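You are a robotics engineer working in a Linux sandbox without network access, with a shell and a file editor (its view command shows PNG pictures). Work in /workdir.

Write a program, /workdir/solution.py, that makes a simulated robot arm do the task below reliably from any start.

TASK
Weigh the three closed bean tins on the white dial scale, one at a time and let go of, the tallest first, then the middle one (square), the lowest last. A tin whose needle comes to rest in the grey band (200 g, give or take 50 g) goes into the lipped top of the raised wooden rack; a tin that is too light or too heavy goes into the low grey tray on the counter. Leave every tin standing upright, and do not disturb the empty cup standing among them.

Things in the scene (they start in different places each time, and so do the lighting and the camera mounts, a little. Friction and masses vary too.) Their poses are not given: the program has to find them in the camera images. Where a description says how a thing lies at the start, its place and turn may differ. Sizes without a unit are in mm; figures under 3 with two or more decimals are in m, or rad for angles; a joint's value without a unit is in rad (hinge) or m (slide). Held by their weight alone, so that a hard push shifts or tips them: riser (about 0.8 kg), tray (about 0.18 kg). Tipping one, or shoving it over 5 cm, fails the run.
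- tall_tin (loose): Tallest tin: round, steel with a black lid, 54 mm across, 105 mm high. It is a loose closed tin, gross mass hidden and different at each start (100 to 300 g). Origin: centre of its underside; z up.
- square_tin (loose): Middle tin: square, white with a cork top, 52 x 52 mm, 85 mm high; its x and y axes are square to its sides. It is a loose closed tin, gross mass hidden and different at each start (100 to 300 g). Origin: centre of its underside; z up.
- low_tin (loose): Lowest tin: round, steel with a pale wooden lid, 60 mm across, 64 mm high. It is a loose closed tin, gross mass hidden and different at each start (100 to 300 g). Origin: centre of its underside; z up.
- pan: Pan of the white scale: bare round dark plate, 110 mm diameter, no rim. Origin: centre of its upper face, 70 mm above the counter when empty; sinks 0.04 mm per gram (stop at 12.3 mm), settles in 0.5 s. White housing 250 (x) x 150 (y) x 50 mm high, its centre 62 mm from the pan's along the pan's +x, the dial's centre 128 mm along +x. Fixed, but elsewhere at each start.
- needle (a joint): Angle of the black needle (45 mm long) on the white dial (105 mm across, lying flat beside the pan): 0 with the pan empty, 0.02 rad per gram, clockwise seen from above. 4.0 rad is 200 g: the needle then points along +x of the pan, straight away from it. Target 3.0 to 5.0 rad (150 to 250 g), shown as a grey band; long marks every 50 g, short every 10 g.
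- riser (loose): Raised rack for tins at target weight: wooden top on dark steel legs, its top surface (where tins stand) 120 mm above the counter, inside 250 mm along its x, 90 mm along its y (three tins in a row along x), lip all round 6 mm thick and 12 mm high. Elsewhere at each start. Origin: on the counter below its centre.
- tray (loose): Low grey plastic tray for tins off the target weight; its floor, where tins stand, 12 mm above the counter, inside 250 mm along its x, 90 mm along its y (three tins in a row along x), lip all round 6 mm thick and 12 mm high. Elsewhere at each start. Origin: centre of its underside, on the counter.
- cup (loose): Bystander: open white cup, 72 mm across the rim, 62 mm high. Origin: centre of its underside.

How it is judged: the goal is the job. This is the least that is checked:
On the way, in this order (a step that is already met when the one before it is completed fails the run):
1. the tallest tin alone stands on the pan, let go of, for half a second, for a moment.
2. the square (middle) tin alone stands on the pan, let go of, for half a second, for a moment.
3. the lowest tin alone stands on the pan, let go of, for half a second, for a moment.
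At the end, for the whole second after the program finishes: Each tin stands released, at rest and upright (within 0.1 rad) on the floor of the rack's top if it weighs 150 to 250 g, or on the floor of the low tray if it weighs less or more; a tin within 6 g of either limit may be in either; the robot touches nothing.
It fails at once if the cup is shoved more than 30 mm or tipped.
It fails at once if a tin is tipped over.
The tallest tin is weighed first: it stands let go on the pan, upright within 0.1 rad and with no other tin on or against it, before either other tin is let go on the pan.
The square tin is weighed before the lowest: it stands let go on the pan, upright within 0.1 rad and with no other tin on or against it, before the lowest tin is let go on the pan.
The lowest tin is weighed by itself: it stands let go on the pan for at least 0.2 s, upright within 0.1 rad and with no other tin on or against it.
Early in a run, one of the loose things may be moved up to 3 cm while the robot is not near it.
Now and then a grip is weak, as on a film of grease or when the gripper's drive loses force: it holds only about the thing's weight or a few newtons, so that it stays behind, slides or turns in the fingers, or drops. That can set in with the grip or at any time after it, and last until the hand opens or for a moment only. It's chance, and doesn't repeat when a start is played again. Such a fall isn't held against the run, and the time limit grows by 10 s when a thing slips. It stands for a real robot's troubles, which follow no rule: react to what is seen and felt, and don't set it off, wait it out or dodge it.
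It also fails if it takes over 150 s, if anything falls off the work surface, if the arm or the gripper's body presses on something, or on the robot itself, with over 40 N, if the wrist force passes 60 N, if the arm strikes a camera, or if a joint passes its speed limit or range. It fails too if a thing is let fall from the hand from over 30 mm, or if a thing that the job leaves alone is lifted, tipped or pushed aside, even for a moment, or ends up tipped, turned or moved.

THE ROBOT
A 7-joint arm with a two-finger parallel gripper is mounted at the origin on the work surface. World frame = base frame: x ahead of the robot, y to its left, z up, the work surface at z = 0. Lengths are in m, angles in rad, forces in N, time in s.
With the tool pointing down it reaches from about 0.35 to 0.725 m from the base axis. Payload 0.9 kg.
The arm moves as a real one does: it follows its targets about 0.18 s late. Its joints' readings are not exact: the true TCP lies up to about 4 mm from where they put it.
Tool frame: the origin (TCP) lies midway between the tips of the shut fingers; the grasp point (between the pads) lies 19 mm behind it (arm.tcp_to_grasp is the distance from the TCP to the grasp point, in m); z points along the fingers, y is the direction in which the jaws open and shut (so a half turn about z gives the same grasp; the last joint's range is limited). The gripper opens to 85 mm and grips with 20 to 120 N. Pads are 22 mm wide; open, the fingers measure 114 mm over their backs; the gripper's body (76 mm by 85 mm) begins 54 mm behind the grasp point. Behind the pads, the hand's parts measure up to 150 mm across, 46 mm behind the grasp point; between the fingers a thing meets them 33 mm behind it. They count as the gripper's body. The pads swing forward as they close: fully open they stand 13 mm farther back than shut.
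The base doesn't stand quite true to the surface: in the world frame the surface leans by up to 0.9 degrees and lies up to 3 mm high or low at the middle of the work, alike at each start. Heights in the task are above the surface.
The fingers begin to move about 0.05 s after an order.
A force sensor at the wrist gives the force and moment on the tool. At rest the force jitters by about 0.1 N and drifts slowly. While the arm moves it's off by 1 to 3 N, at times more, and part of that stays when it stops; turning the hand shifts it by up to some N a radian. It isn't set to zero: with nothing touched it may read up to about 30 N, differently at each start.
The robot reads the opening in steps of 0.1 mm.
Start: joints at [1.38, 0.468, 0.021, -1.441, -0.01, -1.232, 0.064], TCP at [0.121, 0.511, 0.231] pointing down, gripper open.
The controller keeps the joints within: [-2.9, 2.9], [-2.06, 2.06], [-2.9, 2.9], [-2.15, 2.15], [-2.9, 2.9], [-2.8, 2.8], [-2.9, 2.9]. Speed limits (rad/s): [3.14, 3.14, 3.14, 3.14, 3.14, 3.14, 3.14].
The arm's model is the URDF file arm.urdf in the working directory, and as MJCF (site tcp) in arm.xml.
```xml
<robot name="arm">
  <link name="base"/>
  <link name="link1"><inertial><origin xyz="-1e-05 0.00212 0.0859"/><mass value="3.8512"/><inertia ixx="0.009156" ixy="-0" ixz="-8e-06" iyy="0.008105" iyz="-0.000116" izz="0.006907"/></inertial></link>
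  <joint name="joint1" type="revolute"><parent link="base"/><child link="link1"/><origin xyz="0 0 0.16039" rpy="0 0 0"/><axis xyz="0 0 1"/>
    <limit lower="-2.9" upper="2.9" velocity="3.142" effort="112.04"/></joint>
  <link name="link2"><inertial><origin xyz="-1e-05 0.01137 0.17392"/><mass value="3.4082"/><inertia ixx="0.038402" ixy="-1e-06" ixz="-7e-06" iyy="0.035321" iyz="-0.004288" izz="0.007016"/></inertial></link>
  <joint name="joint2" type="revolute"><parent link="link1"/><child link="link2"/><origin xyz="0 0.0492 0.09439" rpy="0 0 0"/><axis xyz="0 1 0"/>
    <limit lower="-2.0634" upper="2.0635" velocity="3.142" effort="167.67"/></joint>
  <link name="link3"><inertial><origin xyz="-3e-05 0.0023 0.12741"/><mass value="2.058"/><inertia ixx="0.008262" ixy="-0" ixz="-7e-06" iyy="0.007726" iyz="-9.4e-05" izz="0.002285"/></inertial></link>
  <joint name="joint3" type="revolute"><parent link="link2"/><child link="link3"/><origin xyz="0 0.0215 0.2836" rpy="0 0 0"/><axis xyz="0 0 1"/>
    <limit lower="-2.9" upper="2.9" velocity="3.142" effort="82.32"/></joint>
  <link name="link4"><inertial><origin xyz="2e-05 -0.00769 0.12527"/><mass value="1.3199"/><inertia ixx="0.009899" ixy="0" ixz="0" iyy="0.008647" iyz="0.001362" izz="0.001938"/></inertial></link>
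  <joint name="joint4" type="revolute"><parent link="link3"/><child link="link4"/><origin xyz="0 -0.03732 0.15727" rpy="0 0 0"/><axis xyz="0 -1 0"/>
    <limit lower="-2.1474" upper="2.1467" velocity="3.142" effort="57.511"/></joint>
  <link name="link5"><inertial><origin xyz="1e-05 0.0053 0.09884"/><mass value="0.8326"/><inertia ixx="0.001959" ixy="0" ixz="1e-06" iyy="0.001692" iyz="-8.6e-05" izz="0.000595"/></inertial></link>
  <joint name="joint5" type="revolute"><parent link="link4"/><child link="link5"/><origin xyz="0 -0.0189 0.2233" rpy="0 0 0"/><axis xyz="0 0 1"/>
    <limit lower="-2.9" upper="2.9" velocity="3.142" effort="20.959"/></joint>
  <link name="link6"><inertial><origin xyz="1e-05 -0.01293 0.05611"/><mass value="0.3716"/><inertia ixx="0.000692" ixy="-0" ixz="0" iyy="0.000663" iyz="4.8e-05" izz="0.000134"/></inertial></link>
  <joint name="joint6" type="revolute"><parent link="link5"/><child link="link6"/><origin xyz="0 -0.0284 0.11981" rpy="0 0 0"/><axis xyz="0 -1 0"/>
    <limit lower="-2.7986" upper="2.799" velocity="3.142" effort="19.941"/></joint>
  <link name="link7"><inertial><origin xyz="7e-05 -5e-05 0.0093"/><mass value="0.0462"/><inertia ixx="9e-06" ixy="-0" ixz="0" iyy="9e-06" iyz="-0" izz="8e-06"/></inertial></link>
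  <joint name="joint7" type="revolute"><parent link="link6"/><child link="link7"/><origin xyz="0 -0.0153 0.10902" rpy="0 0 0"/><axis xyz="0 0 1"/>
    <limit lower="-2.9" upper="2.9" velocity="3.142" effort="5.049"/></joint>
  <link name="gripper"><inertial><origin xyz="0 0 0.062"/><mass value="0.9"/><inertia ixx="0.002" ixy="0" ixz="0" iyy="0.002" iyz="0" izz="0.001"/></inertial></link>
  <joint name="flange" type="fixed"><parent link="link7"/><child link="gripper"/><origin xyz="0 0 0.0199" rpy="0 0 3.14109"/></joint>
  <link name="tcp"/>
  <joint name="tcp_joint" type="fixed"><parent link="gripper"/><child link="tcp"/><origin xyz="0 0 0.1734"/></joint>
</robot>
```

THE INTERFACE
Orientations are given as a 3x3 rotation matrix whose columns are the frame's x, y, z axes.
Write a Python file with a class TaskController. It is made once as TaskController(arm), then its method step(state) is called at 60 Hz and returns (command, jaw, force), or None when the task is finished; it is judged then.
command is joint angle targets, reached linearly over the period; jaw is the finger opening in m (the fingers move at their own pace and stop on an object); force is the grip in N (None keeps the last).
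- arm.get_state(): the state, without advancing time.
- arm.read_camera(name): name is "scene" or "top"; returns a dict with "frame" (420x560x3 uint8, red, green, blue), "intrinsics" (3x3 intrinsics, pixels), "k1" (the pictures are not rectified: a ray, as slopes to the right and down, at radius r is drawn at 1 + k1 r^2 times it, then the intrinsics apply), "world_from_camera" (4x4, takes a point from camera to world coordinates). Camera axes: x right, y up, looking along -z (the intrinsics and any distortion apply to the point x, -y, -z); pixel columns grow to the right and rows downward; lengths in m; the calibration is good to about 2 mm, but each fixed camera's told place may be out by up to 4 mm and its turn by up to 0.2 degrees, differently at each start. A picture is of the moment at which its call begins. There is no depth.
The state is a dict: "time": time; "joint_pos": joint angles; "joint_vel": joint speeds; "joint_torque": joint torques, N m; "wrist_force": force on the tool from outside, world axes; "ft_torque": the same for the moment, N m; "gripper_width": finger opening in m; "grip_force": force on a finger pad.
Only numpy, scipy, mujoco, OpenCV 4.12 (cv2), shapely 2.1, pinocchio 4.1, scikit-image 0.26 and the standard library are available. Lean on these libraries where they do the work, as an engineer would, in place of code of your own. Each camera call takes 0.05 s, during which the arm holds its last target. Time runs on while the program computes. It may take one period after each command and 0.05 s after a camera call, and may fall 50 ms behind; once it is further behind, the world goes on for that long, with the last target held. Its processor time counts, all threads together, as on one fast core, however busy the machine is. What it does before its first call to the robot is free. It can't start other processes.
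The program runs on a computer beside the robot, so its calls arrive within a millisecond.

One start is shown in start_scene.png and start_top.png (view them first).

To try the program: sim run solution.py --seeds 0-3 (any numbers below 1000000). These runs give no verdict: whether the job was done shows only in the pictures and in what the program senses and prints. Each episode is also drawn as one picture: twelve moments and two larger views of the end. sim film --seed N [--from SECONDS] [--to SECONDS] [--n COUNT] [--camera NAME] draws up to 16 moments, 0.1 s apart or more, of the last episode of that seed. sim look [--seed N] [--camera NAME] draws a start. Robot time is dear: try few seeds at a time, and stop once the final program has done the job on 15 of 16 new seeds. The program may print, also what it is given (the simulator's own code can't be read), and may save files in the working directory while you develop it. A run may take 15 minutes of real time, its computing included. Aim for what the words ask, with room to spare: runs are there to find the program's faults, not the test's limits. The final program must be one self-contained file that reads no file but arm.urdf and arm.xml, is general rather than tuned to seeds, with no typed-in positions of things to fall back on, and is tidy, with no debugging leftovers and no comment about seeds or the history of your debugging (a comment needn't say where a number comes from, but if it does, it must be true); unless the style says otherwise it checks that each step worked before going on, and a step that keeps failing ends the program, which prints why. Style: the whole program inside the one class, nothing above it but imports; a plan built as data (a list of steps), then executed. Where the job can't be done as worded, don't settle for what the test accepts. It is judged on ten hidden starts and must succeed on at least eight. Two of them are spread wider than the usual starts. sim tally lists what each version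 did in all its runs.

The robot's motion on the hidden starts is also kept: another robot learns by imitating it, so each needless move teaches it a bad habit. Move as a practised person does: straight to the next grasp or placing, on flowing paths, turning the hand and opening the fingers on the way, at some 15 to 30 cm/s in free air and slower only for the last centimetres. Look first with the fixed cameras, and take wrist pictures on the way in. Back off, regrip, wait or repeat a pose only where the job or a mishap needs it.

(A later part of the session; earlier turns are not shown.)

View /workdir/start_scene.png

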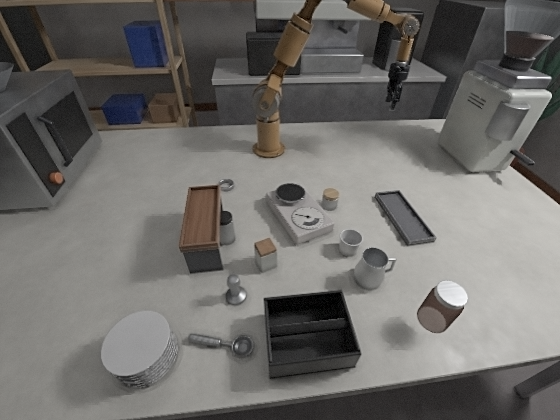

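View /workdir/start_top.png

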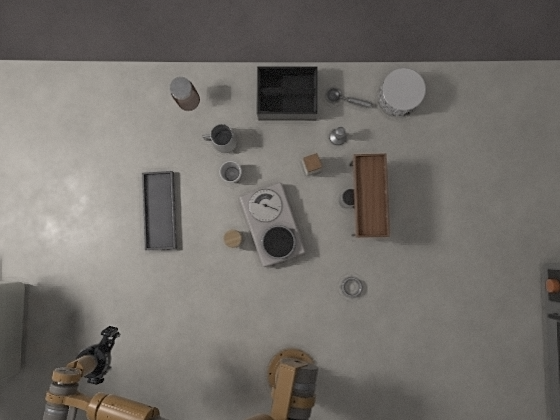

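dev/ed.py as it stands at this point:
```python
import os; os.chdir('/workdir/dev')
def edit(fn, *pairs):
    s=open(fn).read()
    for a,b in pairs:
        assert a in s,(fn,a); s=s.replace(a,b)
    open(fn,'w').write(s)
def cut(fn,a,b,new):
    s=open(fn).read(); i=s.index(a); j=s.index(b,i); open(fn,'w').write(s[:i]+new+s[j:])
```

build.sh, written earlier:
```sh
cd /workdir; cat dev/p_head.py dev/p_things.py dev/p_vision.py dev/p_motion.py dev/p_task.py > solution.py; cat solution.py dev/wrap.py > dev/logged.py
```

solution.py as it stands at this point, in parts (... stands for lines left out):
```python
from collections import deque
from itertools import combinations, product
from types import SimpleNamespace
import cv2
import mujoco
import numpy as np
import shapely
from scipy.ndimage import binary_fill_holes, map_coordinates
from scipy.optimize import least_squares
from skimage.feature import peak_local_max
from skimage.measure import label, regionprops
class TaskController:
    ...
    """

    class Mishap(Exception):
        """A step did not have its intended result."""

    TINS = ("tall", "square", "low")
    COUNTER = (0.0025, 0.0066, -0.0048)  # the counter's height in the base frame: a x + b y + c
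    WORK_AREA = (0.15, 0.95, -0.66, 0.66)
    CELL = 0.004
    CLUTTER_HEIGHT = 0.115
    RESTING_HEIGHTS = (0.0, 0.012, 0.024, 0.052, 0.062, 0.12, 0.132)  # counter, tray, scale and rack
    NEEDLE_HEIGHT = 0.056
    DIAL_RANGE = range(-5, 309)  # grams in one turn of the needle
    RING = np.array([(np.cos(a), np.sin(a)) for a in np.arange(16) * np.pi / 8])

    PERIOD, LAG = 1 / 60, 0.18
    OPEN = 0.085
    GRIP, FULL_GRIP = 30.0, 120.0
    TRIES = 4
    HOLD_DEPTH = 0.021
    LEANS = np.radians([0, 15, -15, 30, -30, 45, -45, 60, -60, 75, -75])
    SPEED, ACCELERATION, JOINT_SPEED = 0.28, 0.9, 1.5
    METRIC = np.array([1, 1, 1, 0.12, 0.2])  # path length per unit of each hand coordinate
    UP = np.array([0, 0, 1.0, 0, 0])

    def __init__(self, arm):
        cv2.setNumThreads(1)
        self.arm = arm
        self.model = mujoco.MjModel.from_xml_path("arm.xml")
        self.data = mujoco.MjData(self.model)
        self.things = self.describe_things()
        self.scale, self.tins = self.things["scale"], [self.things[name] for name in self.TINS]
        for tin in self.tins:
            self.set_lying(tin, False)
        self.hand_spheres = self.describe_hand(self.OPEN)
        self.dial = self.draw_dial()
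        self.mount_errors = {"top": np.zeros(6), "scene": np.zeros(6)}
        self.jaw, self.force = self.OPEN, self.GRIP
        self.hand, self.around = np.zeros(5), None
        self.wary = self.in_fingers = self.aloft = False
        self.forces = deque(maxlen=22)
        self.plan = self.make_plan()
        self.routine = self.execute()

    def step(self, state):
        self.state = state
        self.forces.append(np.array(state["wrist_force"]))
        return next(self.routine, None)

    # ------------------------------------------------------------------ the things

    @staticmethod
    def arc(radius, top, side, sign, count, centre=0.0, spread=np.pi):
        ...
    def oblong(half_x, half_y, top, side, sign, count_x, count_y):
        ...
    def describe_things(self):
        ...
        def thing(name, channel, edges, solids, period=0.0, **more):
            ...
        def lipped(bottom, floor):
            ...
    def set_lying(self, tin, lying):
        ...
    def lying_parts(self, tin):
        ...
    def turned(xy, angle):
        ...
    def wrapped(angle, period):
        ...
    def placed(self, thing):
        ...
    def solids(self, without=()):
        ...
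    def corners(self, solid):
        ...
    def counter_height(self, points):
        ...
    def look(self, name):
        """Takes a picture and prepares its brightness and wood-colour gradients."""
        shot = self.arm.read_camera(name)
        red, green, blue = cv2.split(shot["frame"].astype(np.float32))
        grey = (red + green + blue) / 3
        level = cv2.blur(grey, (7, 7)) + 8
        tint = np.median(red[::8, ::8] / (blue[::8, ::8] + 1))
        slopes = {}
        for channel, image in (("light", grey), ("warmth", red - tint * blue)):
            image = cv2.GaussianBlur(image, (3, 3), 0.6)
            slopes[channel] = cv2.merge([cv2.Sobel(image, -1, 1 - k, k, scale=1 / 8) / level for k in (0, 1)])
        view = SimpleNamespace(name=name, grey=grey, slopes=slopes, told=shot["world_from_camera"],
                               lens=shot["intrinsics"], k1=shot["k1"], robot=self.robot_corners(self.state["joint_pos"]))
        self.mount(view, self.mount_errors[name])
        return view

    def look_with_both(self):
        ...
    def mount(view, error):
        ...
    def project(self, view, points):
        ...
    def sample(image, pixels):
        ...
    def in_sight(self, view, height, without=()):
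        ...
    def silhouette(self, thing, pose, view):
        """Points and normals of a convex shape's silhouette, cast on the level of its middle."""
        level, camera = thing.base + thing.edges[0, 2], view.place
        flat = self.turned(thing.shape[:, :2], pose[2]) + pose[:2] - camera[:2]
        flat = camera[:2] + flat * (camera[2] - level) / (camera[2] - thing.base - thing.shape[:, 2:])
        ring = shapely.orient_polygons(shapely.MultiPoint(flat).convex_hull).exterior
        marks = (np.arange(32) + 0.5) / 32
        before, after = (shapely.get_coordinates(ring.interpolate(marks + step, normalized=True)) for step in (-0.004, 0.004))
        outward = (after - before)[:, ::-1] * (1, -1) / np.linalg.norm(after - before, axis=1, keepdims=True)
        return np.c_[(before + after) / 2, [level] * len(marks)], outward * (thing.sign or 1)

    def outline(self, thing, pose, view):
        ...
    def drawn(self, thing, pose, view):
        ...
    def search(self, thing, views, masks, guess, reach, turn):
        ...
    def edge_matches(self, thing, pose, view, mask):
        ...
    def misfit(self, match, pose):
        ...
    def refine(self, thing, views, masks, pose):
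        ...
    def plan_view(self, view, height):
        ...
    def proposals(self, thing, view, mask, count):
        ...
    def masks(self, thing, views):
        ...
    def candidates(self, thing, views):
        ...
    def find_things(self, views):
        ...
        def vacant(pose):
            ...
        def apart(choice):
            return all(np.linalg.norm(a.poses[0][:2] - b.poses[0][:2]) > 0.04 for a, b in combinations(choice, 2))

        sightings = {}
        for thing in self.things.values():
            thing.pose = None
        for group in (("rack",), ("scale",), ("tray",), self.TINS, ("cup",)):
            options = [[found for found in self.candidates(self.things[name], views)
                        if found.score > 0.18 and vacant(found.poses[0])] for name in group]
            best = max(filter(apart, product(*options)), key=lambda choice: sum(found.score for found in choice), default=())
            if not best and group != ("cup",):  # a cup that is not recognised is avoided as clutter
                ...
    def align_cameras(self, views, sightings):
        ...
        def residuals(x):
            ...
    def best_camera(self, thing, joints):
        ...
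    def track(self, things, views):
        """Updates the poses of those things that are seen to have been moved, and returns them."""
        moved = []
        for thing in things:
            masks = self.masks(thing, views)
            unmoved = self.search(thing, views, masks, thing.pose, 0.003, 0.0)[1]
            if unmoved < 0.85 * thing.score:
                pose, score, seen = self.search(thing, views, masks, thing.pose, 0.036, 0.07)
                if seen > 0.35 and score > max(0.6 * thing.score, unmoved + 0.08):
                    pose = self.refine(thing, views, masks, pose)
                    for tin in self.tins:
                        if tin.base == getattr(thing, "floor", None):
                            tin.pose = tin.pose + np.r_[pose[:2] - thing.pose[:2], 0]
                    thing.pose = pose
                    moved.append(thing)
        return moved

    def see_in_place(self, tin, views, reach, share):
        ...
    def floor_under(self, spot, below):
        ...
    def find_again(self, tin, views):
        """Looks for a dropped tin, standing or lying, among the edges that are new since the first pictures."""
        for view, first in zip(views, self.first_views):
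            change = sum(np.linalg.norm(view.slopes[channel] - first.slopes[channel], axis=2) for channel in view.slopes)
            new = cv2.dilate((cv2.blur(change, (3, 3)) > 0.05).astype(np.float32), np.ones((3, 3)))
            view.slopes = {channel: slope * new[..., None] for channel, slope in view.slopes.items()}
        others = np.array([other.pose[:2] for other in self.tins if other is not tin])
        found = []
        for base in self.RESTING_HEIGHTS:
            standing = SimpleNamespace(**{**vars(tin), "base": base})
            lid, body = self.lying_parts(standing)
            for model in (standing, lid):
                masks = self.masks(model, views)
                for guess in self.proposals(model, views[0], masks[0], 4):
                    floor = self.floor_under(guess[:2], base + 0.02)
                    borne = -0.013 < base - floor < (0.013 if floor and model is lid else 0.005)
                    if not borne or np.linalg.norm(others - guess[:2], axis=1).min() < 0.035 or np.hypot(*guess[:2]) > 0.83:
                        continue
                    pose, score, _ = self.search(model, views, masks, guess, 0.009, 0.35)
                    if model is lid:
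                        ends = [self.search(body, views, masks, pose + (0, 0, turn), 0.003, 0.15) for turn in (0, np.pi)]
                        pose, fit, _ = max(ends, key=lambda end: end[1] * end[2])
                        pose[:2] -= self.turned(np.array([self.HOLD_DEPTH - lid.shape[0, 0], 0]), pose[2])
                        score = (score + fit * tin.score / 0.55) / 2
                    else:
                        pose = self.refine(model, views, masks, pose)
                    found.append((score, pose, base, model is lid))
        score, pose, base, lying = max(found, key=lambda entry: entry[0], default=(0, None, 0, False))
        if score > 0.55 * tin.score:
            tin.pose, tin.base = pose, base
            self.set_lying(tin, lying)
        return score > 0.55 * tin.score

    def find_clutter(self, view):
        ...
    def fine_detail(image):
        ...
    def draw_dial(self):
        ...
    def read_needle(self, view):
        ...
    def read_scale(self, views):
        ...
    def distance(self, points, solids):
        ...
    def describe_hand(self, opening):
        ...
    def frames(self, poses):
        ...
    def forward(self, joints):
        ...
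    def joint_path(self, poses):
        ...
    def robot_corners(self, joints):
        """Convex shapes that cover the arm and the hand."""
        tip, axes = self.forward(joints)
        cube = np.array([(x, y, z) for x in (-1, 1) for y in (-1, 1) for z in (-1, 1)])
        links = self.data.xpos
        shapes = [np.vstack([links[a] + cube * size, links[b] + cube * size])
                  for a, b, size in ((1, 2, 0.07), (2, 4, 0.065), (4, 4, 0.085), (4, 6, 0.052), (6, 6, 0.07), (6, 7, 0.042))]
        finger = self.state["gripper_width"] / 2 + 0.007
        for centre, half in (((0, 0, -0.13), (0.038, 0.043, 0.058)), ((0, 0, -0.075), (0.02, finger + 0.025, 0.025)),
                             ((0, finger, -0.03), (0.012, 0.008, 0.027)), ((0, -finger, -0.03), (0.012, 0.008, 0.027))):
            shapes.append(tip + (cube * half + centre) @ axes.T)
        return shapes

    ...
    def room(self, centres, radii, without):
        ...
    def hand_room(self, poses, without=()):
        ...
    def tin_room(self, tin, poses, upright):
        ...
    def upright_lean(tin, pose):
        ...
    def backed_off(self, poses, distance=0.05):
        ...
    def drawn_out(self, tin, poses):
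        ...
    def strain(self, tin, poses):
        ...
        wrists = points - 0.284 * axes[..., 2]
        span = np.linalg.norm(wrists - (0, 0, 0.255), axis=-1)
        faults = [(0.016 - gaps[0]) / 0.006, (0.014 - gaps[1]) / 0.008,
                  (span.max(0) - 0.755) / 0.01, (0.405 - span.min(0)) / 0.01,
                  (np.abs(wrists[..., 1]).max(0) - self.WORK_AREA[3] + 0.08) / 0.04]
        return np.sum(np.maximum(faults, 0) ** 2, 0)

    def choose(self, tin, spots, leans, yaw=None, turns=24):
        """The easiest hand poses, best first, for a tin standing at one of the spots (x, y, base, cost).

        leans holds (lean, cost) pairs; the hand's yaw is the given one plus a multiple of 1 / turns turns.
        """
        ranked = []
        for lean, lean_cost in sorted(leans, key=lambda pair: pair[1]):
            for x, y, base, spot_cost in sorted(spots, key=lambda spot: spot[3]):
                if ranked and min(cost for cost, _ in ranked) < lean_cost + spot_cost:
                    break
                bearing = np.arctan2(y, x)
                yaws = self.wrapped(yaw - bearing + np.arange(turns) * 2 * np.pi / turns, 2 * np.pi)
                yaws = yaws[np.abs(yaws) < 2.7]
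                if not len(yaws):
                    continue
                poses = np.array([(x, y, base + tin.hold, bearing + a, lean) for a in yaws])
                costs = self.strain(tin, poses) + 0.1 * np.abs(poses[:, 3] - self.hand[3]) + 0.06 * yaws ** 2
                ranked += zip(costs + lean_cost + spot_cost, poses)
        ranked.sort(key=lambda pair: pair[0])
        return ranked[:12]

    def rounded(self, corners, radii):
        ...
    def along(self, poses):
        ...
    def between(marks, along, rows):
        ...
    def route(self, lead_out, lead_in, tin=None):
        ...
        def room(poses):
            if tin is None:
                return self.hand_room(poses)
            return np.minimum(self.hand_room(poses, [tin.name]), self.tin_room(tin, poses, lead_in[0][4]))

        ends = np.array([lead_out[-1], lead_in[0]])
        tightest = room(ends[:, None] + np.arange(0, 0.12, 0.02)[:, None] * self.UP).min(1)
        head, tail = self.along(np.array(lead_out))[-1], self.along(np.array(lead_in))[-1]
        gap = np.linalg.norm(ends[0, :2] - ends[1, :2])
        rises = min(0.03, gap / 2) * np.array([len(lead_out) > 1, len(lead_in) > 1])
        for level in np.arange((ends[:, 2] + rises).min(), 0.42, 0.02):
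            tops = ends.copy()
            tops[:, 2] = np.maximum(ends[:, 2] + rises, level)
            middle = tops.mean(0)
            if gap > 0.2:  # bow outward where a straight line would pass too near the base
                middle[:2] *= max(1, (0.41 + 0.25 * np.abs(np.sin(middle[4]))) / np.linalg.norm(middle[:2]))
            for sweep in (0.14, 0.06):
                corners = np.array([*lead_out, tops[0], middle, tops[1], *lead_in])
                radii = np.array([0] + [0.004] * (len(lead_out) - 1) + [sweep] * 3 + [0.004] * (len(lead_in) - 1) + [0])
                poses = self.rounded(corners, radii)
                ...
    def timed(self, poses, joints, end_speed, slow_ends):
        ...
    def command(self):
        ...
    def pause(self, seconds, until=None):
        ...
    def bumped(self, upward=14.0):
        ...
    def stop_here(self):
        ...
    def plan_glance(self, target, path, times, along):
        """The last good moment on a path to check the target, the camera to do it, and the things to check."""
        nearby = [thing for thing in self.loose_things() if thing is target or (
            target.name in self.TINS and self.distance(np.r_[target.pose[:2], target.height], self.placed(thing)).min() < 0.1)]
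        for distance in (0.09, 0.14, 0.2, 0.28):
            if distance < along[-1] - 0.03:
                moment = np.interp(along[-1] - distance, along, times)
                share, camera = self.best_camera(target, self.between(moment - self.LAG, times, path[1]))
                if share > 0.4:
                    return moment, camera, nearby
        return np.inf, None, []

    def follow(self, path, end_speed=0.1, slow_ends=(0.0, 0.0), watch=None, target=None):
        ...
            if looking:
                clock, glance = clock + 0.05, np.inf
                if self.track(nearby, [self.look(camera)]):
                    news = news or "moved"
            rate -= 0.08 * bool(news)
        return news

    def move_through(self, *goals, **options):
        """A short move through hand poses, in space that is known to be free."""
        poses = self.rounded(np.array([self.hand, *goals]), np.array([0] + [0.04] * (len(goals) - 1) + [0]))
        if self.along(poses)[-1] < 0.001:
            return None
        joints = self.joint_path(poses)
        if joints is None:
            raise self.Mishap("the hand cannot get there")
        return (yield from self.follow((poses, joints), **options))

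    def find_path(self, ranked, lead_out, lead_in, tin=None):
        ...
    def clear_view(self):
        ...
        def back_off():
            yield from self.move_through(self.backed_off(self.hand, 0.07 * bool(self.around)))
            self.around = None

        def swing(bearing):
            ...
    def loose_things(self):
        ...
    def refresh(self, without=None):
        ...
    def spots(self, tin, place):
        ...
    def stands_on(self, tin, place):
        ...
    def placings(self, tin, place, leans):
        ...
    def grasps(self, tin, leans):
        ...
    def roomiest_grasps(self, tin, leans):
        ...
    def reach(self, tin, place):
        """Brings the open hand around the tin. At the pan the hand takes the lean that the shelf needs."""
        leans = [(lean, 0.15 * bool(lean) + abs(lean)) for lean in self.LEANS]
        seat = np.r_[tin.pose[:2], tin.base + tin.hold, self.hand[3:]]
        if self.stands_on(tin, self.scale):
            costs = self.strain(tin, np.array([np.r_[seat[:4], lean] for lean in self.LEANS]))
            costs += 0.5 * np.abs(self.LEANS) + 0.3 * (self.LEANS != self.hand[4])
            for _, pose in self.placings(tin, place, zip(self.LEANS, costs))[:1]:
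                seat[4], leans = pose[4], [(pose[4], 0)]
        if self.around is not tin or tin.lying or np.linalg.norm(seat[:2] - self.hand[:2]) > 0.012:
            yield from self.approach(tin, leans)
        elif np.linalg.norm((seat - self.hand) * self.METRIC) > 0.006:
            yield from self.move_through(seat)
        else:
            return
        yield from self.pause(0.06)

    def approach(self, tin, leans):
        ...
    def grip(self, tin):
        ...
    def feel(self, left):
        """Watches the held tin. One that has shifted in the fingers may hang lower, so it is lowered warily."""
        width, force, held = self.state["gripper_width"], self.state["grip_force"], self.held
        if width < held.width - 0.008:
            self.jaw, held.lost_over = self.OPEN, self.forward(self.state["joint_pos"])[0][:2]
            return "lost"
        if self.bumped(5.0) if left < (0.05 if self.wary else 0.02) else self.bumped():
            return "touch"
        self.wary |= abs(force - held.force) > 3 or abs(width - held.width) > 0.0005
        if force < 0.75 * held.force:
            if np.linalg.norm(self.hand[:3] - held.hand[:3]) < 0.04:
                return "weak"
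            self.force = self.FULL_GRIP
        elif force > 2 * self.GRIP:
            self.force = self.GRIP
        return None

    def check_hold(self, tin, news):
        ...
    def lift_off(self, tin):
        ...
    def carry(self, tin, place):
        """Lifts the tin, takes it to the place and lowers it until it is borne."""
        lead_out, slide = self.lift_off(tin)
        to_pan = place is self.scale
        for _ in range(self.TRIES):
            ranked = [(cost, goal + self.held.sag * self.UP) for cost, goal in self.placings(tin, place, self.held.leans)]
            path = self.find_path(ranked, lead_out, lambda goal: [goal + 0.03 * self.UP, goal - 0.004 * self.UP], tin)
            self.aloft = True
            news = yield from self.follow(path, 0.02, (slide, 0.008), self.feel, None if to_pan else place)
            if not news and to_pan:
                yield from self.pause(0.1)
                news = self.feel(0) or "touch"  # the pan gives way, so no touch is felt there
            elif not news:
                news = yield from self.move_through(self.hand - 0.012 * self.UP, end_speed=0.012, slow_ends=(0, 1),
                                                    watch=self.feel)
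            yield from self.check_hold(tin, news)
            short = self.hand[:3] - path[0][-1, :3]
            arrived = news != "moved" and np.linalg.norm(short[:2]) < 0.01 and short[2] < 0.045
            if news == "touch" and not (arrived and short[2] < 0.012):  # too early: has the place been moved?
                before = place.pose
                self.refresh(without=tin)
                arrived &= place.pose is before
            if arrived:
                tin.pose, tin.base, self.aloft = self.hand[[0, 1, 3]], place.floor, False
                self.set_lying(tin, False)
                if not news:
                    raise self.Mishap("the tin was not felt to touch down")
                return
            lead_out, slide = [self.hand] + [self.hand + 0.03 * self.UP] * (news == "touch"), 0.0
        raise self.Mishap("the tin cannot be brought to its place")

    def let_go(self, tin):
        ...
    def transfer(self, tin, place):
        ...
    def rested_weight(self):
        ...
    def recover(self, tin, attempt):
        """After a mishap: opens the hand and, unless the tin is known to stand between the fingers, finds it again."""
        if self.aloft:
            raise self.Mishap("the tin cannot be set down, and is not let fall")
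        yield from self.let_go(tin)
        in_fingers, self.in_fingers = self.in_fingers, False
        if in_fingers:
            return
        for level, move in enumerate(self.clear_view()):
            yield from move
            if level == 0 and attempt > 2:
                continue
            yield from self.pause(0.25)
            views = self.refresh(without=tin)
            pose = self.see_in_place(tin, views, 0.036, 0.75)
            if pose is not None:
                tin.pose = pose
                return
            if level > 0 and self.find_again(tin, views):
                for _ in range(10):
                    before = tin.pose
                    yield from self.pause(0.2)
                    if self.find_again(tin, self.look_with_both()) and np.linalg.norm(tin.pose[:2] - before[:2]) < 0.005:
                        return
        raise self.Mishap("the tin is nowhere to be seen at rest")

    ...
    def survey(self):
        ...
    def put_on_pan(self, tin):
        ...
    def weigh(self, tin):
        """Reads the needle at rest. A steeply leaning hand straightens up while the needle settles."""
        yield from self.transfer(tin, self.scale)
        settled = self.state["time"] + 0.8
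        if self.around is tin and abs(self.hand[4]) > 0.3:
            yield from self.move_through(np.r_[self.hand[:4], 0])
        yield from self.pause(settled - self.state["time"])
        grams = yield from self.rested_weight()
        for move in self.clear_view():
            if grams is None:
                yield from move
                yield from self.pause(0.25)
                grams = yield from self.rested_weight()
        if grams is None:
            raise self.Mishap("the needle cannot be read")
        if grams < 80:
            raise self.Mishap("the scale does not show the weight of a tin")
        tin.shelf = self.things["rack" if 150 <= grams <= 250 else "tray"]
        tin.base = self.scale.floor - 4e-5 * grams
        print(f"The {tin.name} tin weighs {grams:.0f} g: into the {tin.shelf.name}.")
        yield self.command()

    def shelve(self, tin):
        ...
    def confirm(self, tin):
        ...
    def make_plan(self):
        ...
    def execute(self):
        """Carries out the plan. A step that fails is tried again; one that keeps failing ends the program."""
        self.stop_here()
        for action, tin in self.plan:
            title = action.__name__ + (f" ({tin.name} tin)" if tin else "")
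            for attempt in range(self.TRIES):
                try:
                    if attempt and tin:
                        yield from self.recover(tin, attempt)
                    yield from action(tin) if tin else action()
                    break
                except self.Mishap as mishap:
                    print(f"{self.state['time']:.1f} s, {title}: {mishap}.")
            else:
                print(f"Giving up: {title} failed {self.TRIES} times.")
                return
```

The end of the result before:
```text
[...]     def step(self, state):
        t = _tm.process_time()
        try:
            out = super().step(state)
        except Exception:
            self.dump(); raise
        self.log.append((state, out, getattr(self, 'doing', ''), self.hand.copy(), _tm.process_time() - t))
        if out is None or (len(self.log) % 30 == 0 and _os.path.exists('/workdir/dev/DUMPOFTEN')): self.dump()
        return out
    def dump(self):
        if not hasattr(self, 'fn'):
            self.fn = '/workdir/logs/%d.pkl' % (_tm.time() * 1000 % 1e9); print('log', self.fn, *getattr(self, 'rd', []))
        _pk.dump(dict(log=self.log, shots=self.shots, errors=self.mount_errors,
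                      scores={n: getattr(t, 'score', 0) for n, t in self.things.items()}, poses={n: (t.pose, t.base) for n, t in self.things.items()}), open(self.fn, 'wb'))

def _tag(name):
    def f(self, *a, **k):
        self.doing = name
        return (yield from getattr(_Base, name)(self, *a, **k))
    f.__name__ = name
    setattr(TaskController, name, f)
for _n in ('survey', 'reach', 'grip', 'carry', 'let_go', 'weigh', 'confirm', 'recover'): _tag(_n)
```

```bash
cd /workdir/dev; rm -f p_tmp.py; python - <<'E'
from ed import *
edit('p_head.py',
('''    WORK_AREA = (0.15, 0.95, -0.66, 0.66)
    CELL = 0.004
    CLUTTER_HEIGHT = 0.115
''','''    WORK_AREA = (0.15, 0.95, -0.66, 0.66)  # ranges of x and y that are searched
    CELL = 0.004  # grid pitch of plan views
    CLUTTER_HEIGHT = 0.115  # assumed for anything that is seen but not recognised
'''),
("    HOLD_DEPTH = 0.021\n","    HOLD_DEPTH = 0.021  # below the top of the lid\n"),
('''        self.jaw, self.force = self.OPEN, self.GRIP
        self.hand, self.around = np.zeros(5), None
        self.wary = self.in_fingers = self.aloft = False
''','''        self.state = self.first_views = self.clutter = None
        self.hand, self.joints, self.jaw, self.force = np.zeros(5), None, self.OPEN, self.GRIP
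        self.around = None  # the tin that the fingers are around
        self.held = None  # how the present grip felt when it was taken
        self.in_fingers = False  # the tin is known to stand between the fingers
        self.aloft = False  # the tin would fall if the fingers opened
        self.wary = False  # the tin may hang lower than planned
'''))
edit('p_vision.py',
('''                               lens=shot["intrinsics"], k1=shot["k1"], robot=self.robot_corners(self.state["joint_pos"]))
''','''                               lens=shot["intrinsics"], k1=shot["k1"],
                               robot=self.robot_corners(self.state["joint_pos"]))
'''),
('''        before, after = (shapely.get_coordinates(ring.interpolate(marks + step, normalized=True)) for step in (-0.004, 0.004))
''','''        before, after = (shapely.get_coordinates(ring.interpolate(marks + step, normalized=True))
                         for step in (-0.004, 0.004))
'''),
('''            best = max(filter(apart, product(*options)), key=lambda choice: sum(found.score for found in choice), default=())
''','''            best = max(filter(apart, product(*options)), default=(),
                       key=lambda choice: sum(found.score for found in choice))
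'''),
('''            change = sum(np.linalg.norm(view.slopes[channel] - first.slopes[channel], axis=2) for channel in view.slopes)
''','''            change = sum(np.linalg.norm(slope - first.slopes[key], axis=2) for key, slope in view.slopes.items())
'''),
('''                    if not borne or np.linalg.norm(others - guess[:2], axis=1).min() < 0.035 or np.hypot(*guess[:2]) > 0.83:
''','''                    taken = np.linalg.norm(others - guess[:2], axis=1).min() < 0.035
                    if taken or not borne or np.hypot(*guess[:2]) > 0.83:
'''),
('''                        ends = [self.search(body, views, masks, pose + (0, 0, turn), 0.003, 0.15) for turn in (0, np.pi)]
''','''                        ends = [self.search(body, views, masks, pose + (0, 0, a), 0.003, 0.15) for a in (0, np.pi)]
'''),
('''                    pose = self.refine(thing, views, masks, pose)
                    for tin in self.tins:
''','''                    pose = self.refine(thing, views, masks, pose)
                    self.report(f"{thing.name} is seen {np.hypot(*(pose - thing.pose)[:2]) * 1e3:.0f} mm from its place")
                    for tin in self.tins:
'''))
edit('p_motion.py',
('''        shapes = [np.vstack([links[a] + cube * size, links[b] + cube * size])
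                  for a, b, size in ((1, 2, 0.07), (2, 4, 0.065), (4, 4, 0.085), (4, 6, 0.052), (6, 6, 0.07), (6, 7, 0.042))]
''','''        limbs = ((1, 2, 0.07), (2, 4, 0.065), (4, 4, 0.085), (4, 6, 0.052), (6, 6, 0.07), (6, 7, 0.042))
        shapes = [np.vstack([links[a] + cube * size, links[b] + cube * size]) for a, b, size in limbs]
'''),
("def choose(self, tin, spots, leans, yaw=None, turns=24):","def choose(self, tin, spots, leans, yaw, turns):"),
('''                radii = np.array([0] + [0.004] * (len(lead_out) - 1) + [sweep] * 3 + [0.004] * (len(lead_in) - 1) + [0])
''','''                radii = np.r_[0, [0.004] * (len(lead_out) - 1), [sweep] * 3, [0.004] * (len(lead_in) - 1), 0]
'''))
edit('p_task.py',
('''        nearby = [thing for thing in self.loose_things() if thing is target or (
            target.name in self.TINS and self.distance(np.r_[target.pose[:2], target.height], self.placed(thing)).min() < 0.1)]
''','''        def beside_tin(thing):
            return (target.name in self.TINS
                    and self.distance(np.r_[target.pose[:2], target.height], self.placed(thing)).min() < 0.1)

        nearby = [thing for thing in self.loose_things() if thing is target or beside_tin(thing)]
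'''),
('''    def move_through(self, *goals, **options):
        """A short move through hand poses, in space that is known to be free."""
        poses = self.rounded(np.array([self.hand, *goals]), np.array([0] + [0.04] * (len(goals) - 1) + [0]))
''','''    def move_to(self, goal, **options):
        """A short straight move, in space that is known to be free."""
        poses = self.rounded(np.array([self.hand, goal]), np.zeros(2))
'''),
("self.move_through(","self.move_to("),
('''end_speed=0.012, slow_ends=(0, 1),
                                                    watch=self.feel)''','''end_speed=0.012, slow_ends=(0, 1),
                                               watch=self.feel)'''),
('''            ranked = [(cost, goal + self.held.sag * self.UP) for cost, goal in self.placings(tin, place, self.held.leans)]
''','''            ranked = [(cost, goal + self.held.sag * self.UP)
                      for cost, goal in self.placings(tin, place, self.held.leans)]
'''),
('''                    if self.find_again(tin, self.look_with_both()) and np.linalg.norm(tin.pose[:2] - before[:2]) < 0.005:
''','''                    if self.find_again(tin, self.look_with_both()) and np.hypot(*(tin.pose - before)[:2]) < 0.005:
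'''),
('''            self.force = self.FULL_GRIP
''','''            if self.force < self.FULL_GRIP:
                self.report("the grip is giving way; squeezing harder")
            self.force = self.FULL_GRIP
'''),
('''        print(f"The {tin.name} tin weighs {grams:.0f} g: into the {tin.shelf.name}.")
''','''        self.report(f"the {tin.name} tin weighs {grams:.0f} g and goes into the {tin.shelf.name}")
'''),
('''                    print(f"{self.state['time']:.1f} s, {title}: {mishap}.")
            else:
                print(f"Giving up: {title} failed {self.TRIES} times.")
                return
''','''                    self.report(f"{title} failed: {mishap}")
            else:
                self.report(f"giving up, as {title} has failed {self.TRIES} times")
                return
        self.report("all three tins are weighed and seen standing in their places")
'''))
edit('p_head.py',
('''        return next(self.routine, None)
''','''        return next(self.routine, None)

    def report(self, news):
        print(f"{self.state['time']:.1f} s: {news}.")
'''))
E
cd ..; sh dev/build.sh; awk 'length>120 {print FILENAME": "FNR": "length}' solution.py; grep -n move_through dev/*.py; python -m pyflakes solution.py 2>&1 | head; cat dev/ends.py
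```

```text
solution.py: 411: 121
dev/droptest.py:810:    def move_through(self, *goals, **options):
dev/droptest.py:831:            yield from self.move_through(self.backed_off(self.hand, 0.07 * bool(self.around)))
dev/droptest.py:913:            yield from self.move_through(seat)
dev/droptest.py:967:            yield from self.move_through(self.held.hand, end_speed=0.03, watch=lambda _: self.bumped(8.0) and "touch")
dev/droptest.py:1002:                news = yield from self.move_through(self.hand - 0.012 * self.UP, end_speed=0.012, slow_ends=(0, 1),
dev/droptest.py:1093:            yield from self.move_through(np.r_[self.hand[:4], 0])
dev/droptest.py:1117:            yield from self.move_through(self.backed_off(self.hand, 0.07))
dev/probe.py:15:            yield from self.move_through(self.hand+dz*self.UP, end_speed=0.02); yield from self.pause(0.3)
dev/probetest.py:784:    def move_through(self, *goals, **options):
dev/probetest.py:805:            yield from self.move_through(self.backed_off(self.hand, 0.07 * bool(self.around)))
dev/probetest.py:869:                yield from self.move_through(goal)
dev/probetest.py:919:            yield from self.move_through(self.held.hand, end_speed=0.03, watch=lambda _: self.jolt()[2] > 8 and "touch")
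dev/probetest.py:951:                news = yield from self.move_through(self.hand - 0.012 * self.UP, end_speed=0.012, slow_ends=(0, 1), watch=self.feel)
dev/probetest.py:1024:            yield from self.move_through(np.r_[self.hand[:4], 0])
dev/probetest.py:1048:            yield from self.move_through(self.backed_off(self.hand, 0.07))
dev/probetest.py:1135:            yield from self.move_through(self.hand+dz*self.UP, end_speed=0.02); yield from self.pause(0.3)
import sys,cv2,numpy as np,glob,os
ims=[]
for s in sys.argv[1:]:
    f=max(glob.glob('pics/film_*_%s.png'%s),key=os.path.getmtime); im=cv2.imread(f)
    a=im[755:1035,130:480]; b=im[775:1000,720:1090]
    r=np.hstack([cv2.resize(a,(375,300),interpolation=cv2.INTER_CUBIC),cv2.resize(b,(493,300),interpolation=cv2.INTER_CUBIC)]); r=np.clip(r*1.2,0,255).astype('uint8'); cv2.putText(r,s,(4,20),0,.7,(0,255,255),2); ims.append(r)
ims+=[0*ims[0]]*(len(ims)%2)
cv2.imwrite('pics/ends.png',np.vstack([np.hstack(ims[k:k+2]) for k in range(0,len(ims),2)]))
```

```bash
cd /workdir/dev; python - <<'E'
from ed import *
edit('p_vision.py',
('''self.report(f"{thing.name} is seen {np.hypot(*(pose - thing.pose)[:2]) * 1e3:.0f} mm from its place")''',
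 '''self.report(f"{thing.name} has moved by {np.hypot(*(pose - thing.pose)[:2]) * 1e3:.0f} mm")'''))
E
cd ..; sh dev/build.sh; awk 'length>120' solution.py; cat dev/dry.py | head -60; OMP_NUM_THREADS=1 timeout 900 python dev/dry.py 0 1 2 3 2>&1 | tail -20
```

```text
"""Kinematic dry run on captured pictures: no simulator."""
import sys,pickle,glob,time,numpy as np,io,contextlib
sys.path.insert(0,'.')
from solution import TaskController as TC
np.set_printoptions(precision=3,suppress=True,linewidth=200)
class Arm:
    tcp_to_grasp=.0187
    def __init__(s,d): s.d=d
    def read_camera(s,n): return s.d[n]
def dry(i,mode,tweak=None,verbose=True):
    d=pickle.load(open('data/cap_%03d.pkl'%i,'rb')); c=TC(Arm(d)); st=dict(d['state'])
    rng=np.random.default_rng(i)
    c.read_scale=lambda v:[200,120,rng.choice([200,120])][mode]; c.track=lambda *a:[]; c.see_in_place=lambda t,*a:t.pose; c.TRIES=1
    f=c.follow; txt=[]; r=c.reach; cur=[None]; costs=[0]
    def reach(t,p): cur[0]=t; return (yield from r(t,p))
    def follow(p,*a,**k):
        txt.append('(%d,%d z%.2f)'%(np.degrees(p[0][-1,3]),np.degrees(p[0][-1,4]),p[0][:,2].max())); return (yield from f(p,*a,**k))
    fp=c.find_path
    def find_path(ranked,*a):
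        p=fp(ranked,*a); costs.append([k for k,g in ranked if np.allclose(g[[0,1,3,4]],p[0][-1,[0,1,3,4]])][0]); txt.append('c%.1f'%costs[-1]) if costs[-1]>1.5 else 0; return p
    pg=c.plan_glance
    def plan_glance(t,p,times,along):
        r=pg(t,p,times,along); txt.append('g%s%d'%(str(r[1])[0],100*(along[-1]-np.interp(r[0],times,along)))) if r[1] is None or along[-1]-np.interp(r[0],times,along)>.1 else 0; return r
    c.plan_glance=plan_glance; c.follow=follow; c.reach=reach; c.find_path=find_path; c.feel=lambda left:left<.003 and 'touch'; c.stop_here0=c.stop_here
    vmax=0; cpu=[]; qm=0; out=io.StringIO(); n=0
    with contextlib.redirect_stdout(out):
        while True:
            t=time.process_time(); o=c.step(st); cpu.append(time.process_time()-t); n+=1
            if n==1 and tweak:
                fc=c.find_clutter
                def fc2(v): m=fc(v); c.clutter=m; tweak(c); return c.clutter
                c.find_clutter=fc2
            if o is None: break
            vmax=max(vmax,np.abs(o[0]-st['joint_pos']).max()*60*(n%1==0)); qm=np.maximum(qm,np.abs(o[0])); st=dict(st,joint_pos=o[0],time=st['time']+1/60,gripper_width=.085 if o[1] else cur[0].width,grip_force=0 if o[1] else 33)
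    bad=[l for l in out.getvalue().splitlines() if 'weighs' not in l]
    if verbose or bad: print(i,mode,'T%.0f cpu %.2f'%(st['time'],max(cpu[2:]+[0])),qm.round(1)[[2,3,4,6]],''.join(txt),*bad[:1],*bad[-1:])
    return not bad,max(costs)
if __name__=='__main__':
    for i in map(int,sys.argv[1:]) if len(sys.argv)>1 else range(24):
        for m in (0,1): dry(i,m)
0 0 T33 cpu 0.12 [0.3 1.9 0.1 1. ] (45,0 z0.25)(41,0 z0.20)(20,0 z0.26)(-8,0 z0.27)(-3,0 z0.18)(5,0 z0.31)(0,0 z0.27)(11,0 z0.16)(5,0 z0.29)(5,0 z0.23) 32.9 s: all three tins are weighed and seen standing in their places. 32.9 s: all three tins are weighed and seen standing in their places.
0 1 T27 cpu 0.04 [0.2 1.8 0.1 1. ] (45,0 z0.25)(41,0 z0.20)(29,0 z0.21)(-8,0 z0.17)(-3,0 z0.18)(0,0 z0.18)(0,0 z0.16)(11,0 z0.16)(14,0 z0.16)(14,0 z0.12) 27.2 s: all three tins are weighed and seen standing in their places. 27.2 s: all three tins are weighed and seen standing in their places.
1 0 T30 cpu 0.15 [0.4 2.  1.1 1.6] c2.7(74,-59 z0.25)(145,-59 z0.20)(145,0 z0.15)(54,0 z0.26)(78,-29 z0.28)(100,-29 z0.18)(100,0 z0.13)(-5,0 z0.24)(0,14 z0.26)(10,14 z0.30)(10,0 z0.11)(9,0 z0.26)(9,0 z0.23) 29.9 s: all three tins are weighed and seen standing in their places. 29.9 s: all three tins are weighed and seen standing in their places.
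1 1 T34 cpu 0.11 [0.5 1.8 1.1 1.7] c2.7(74,-59 z0.25)(145,-59 z0.20)(145,0 z0.15)(145,14 z0.15)(32,14 z0.26)(78,-29 z0.18)(100,-29 z0.18)(100,0 z0.13)(2,0 z0.24)(0,14 z0.15)(10,14 z0.20)(2,14 z0.21)(2,14 z0.12) 33.7 s: all three tins are weighed and seen standing in their places. 33.7 s: all three tins are weighed and seen standing in their places.
2 0 T27 cpu 0.07 [0.2 2.  0.2 1.6] (30,0 z0.25)(30,0 z0.20)(25,0 z0.26)(-1,0 z0.27)(0,0 z0.18)(-4,0 z0.33)(-75,0 z0.26)(-44,0 z0.16)(-4,0 z0.29)(-4,0 z0.23) 26.6 s: all three tins are weighed and seen standing in their places. 26.6 s: all three tins are weighed and seen standing in their places.
2 1 T30 cpu 0.05 [0.3 1.9 0.2 1.6] (30,0 z0.25)(30,0 z0.20)(30,14 z0.15)(9,14 z0.20)(-1,0 z0.17)(0,0 z0.18)(-5,0 z0.18)(-75,0 z0.15)(-44,0 z0.16)(-20,0 z0.17)(-20,0 z0.12) 29.6 s: all three tins are weighed and seen standing in their places. 29.6 s: all three tins are weighed and seen standing in their places.
3 0 T28 cpu 0.03 [0.2 2.  0.3 1. ] (59,0 z0.25)(38,0 z0.20)(38,14 z0.15)(24,14 z0.25)(2,0 z0.27)(8,0 z0.18)(8,14 z0.13)(-5,14 z0.23)(29,0 z0.25)(23,0 z0.16)(9,0 z0.22)(9,0 z0.23) 28.1 s: all three tins are weighed and seen standing in their places. 28.1 s: all three tins are weighed and seen standing in their places.
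3 1 T28 cpu 0.02 [0.2 1.9 0.3 1.1] (59,0 z0.25)(38,0 z0.20)(38,14 z0.15)(10,14 z0.20)(2,0 z0.17)(8,0 z0.18)(-4,0 z0.18)(29,0 z0.15)(23,0 z0.16)(10,0 z0.16)(10,0 z0.12) 27.6 s: all three tins are weighed and seen standing in their places. 27.6 s: all three tins are weighed and seen standing in their places.
```

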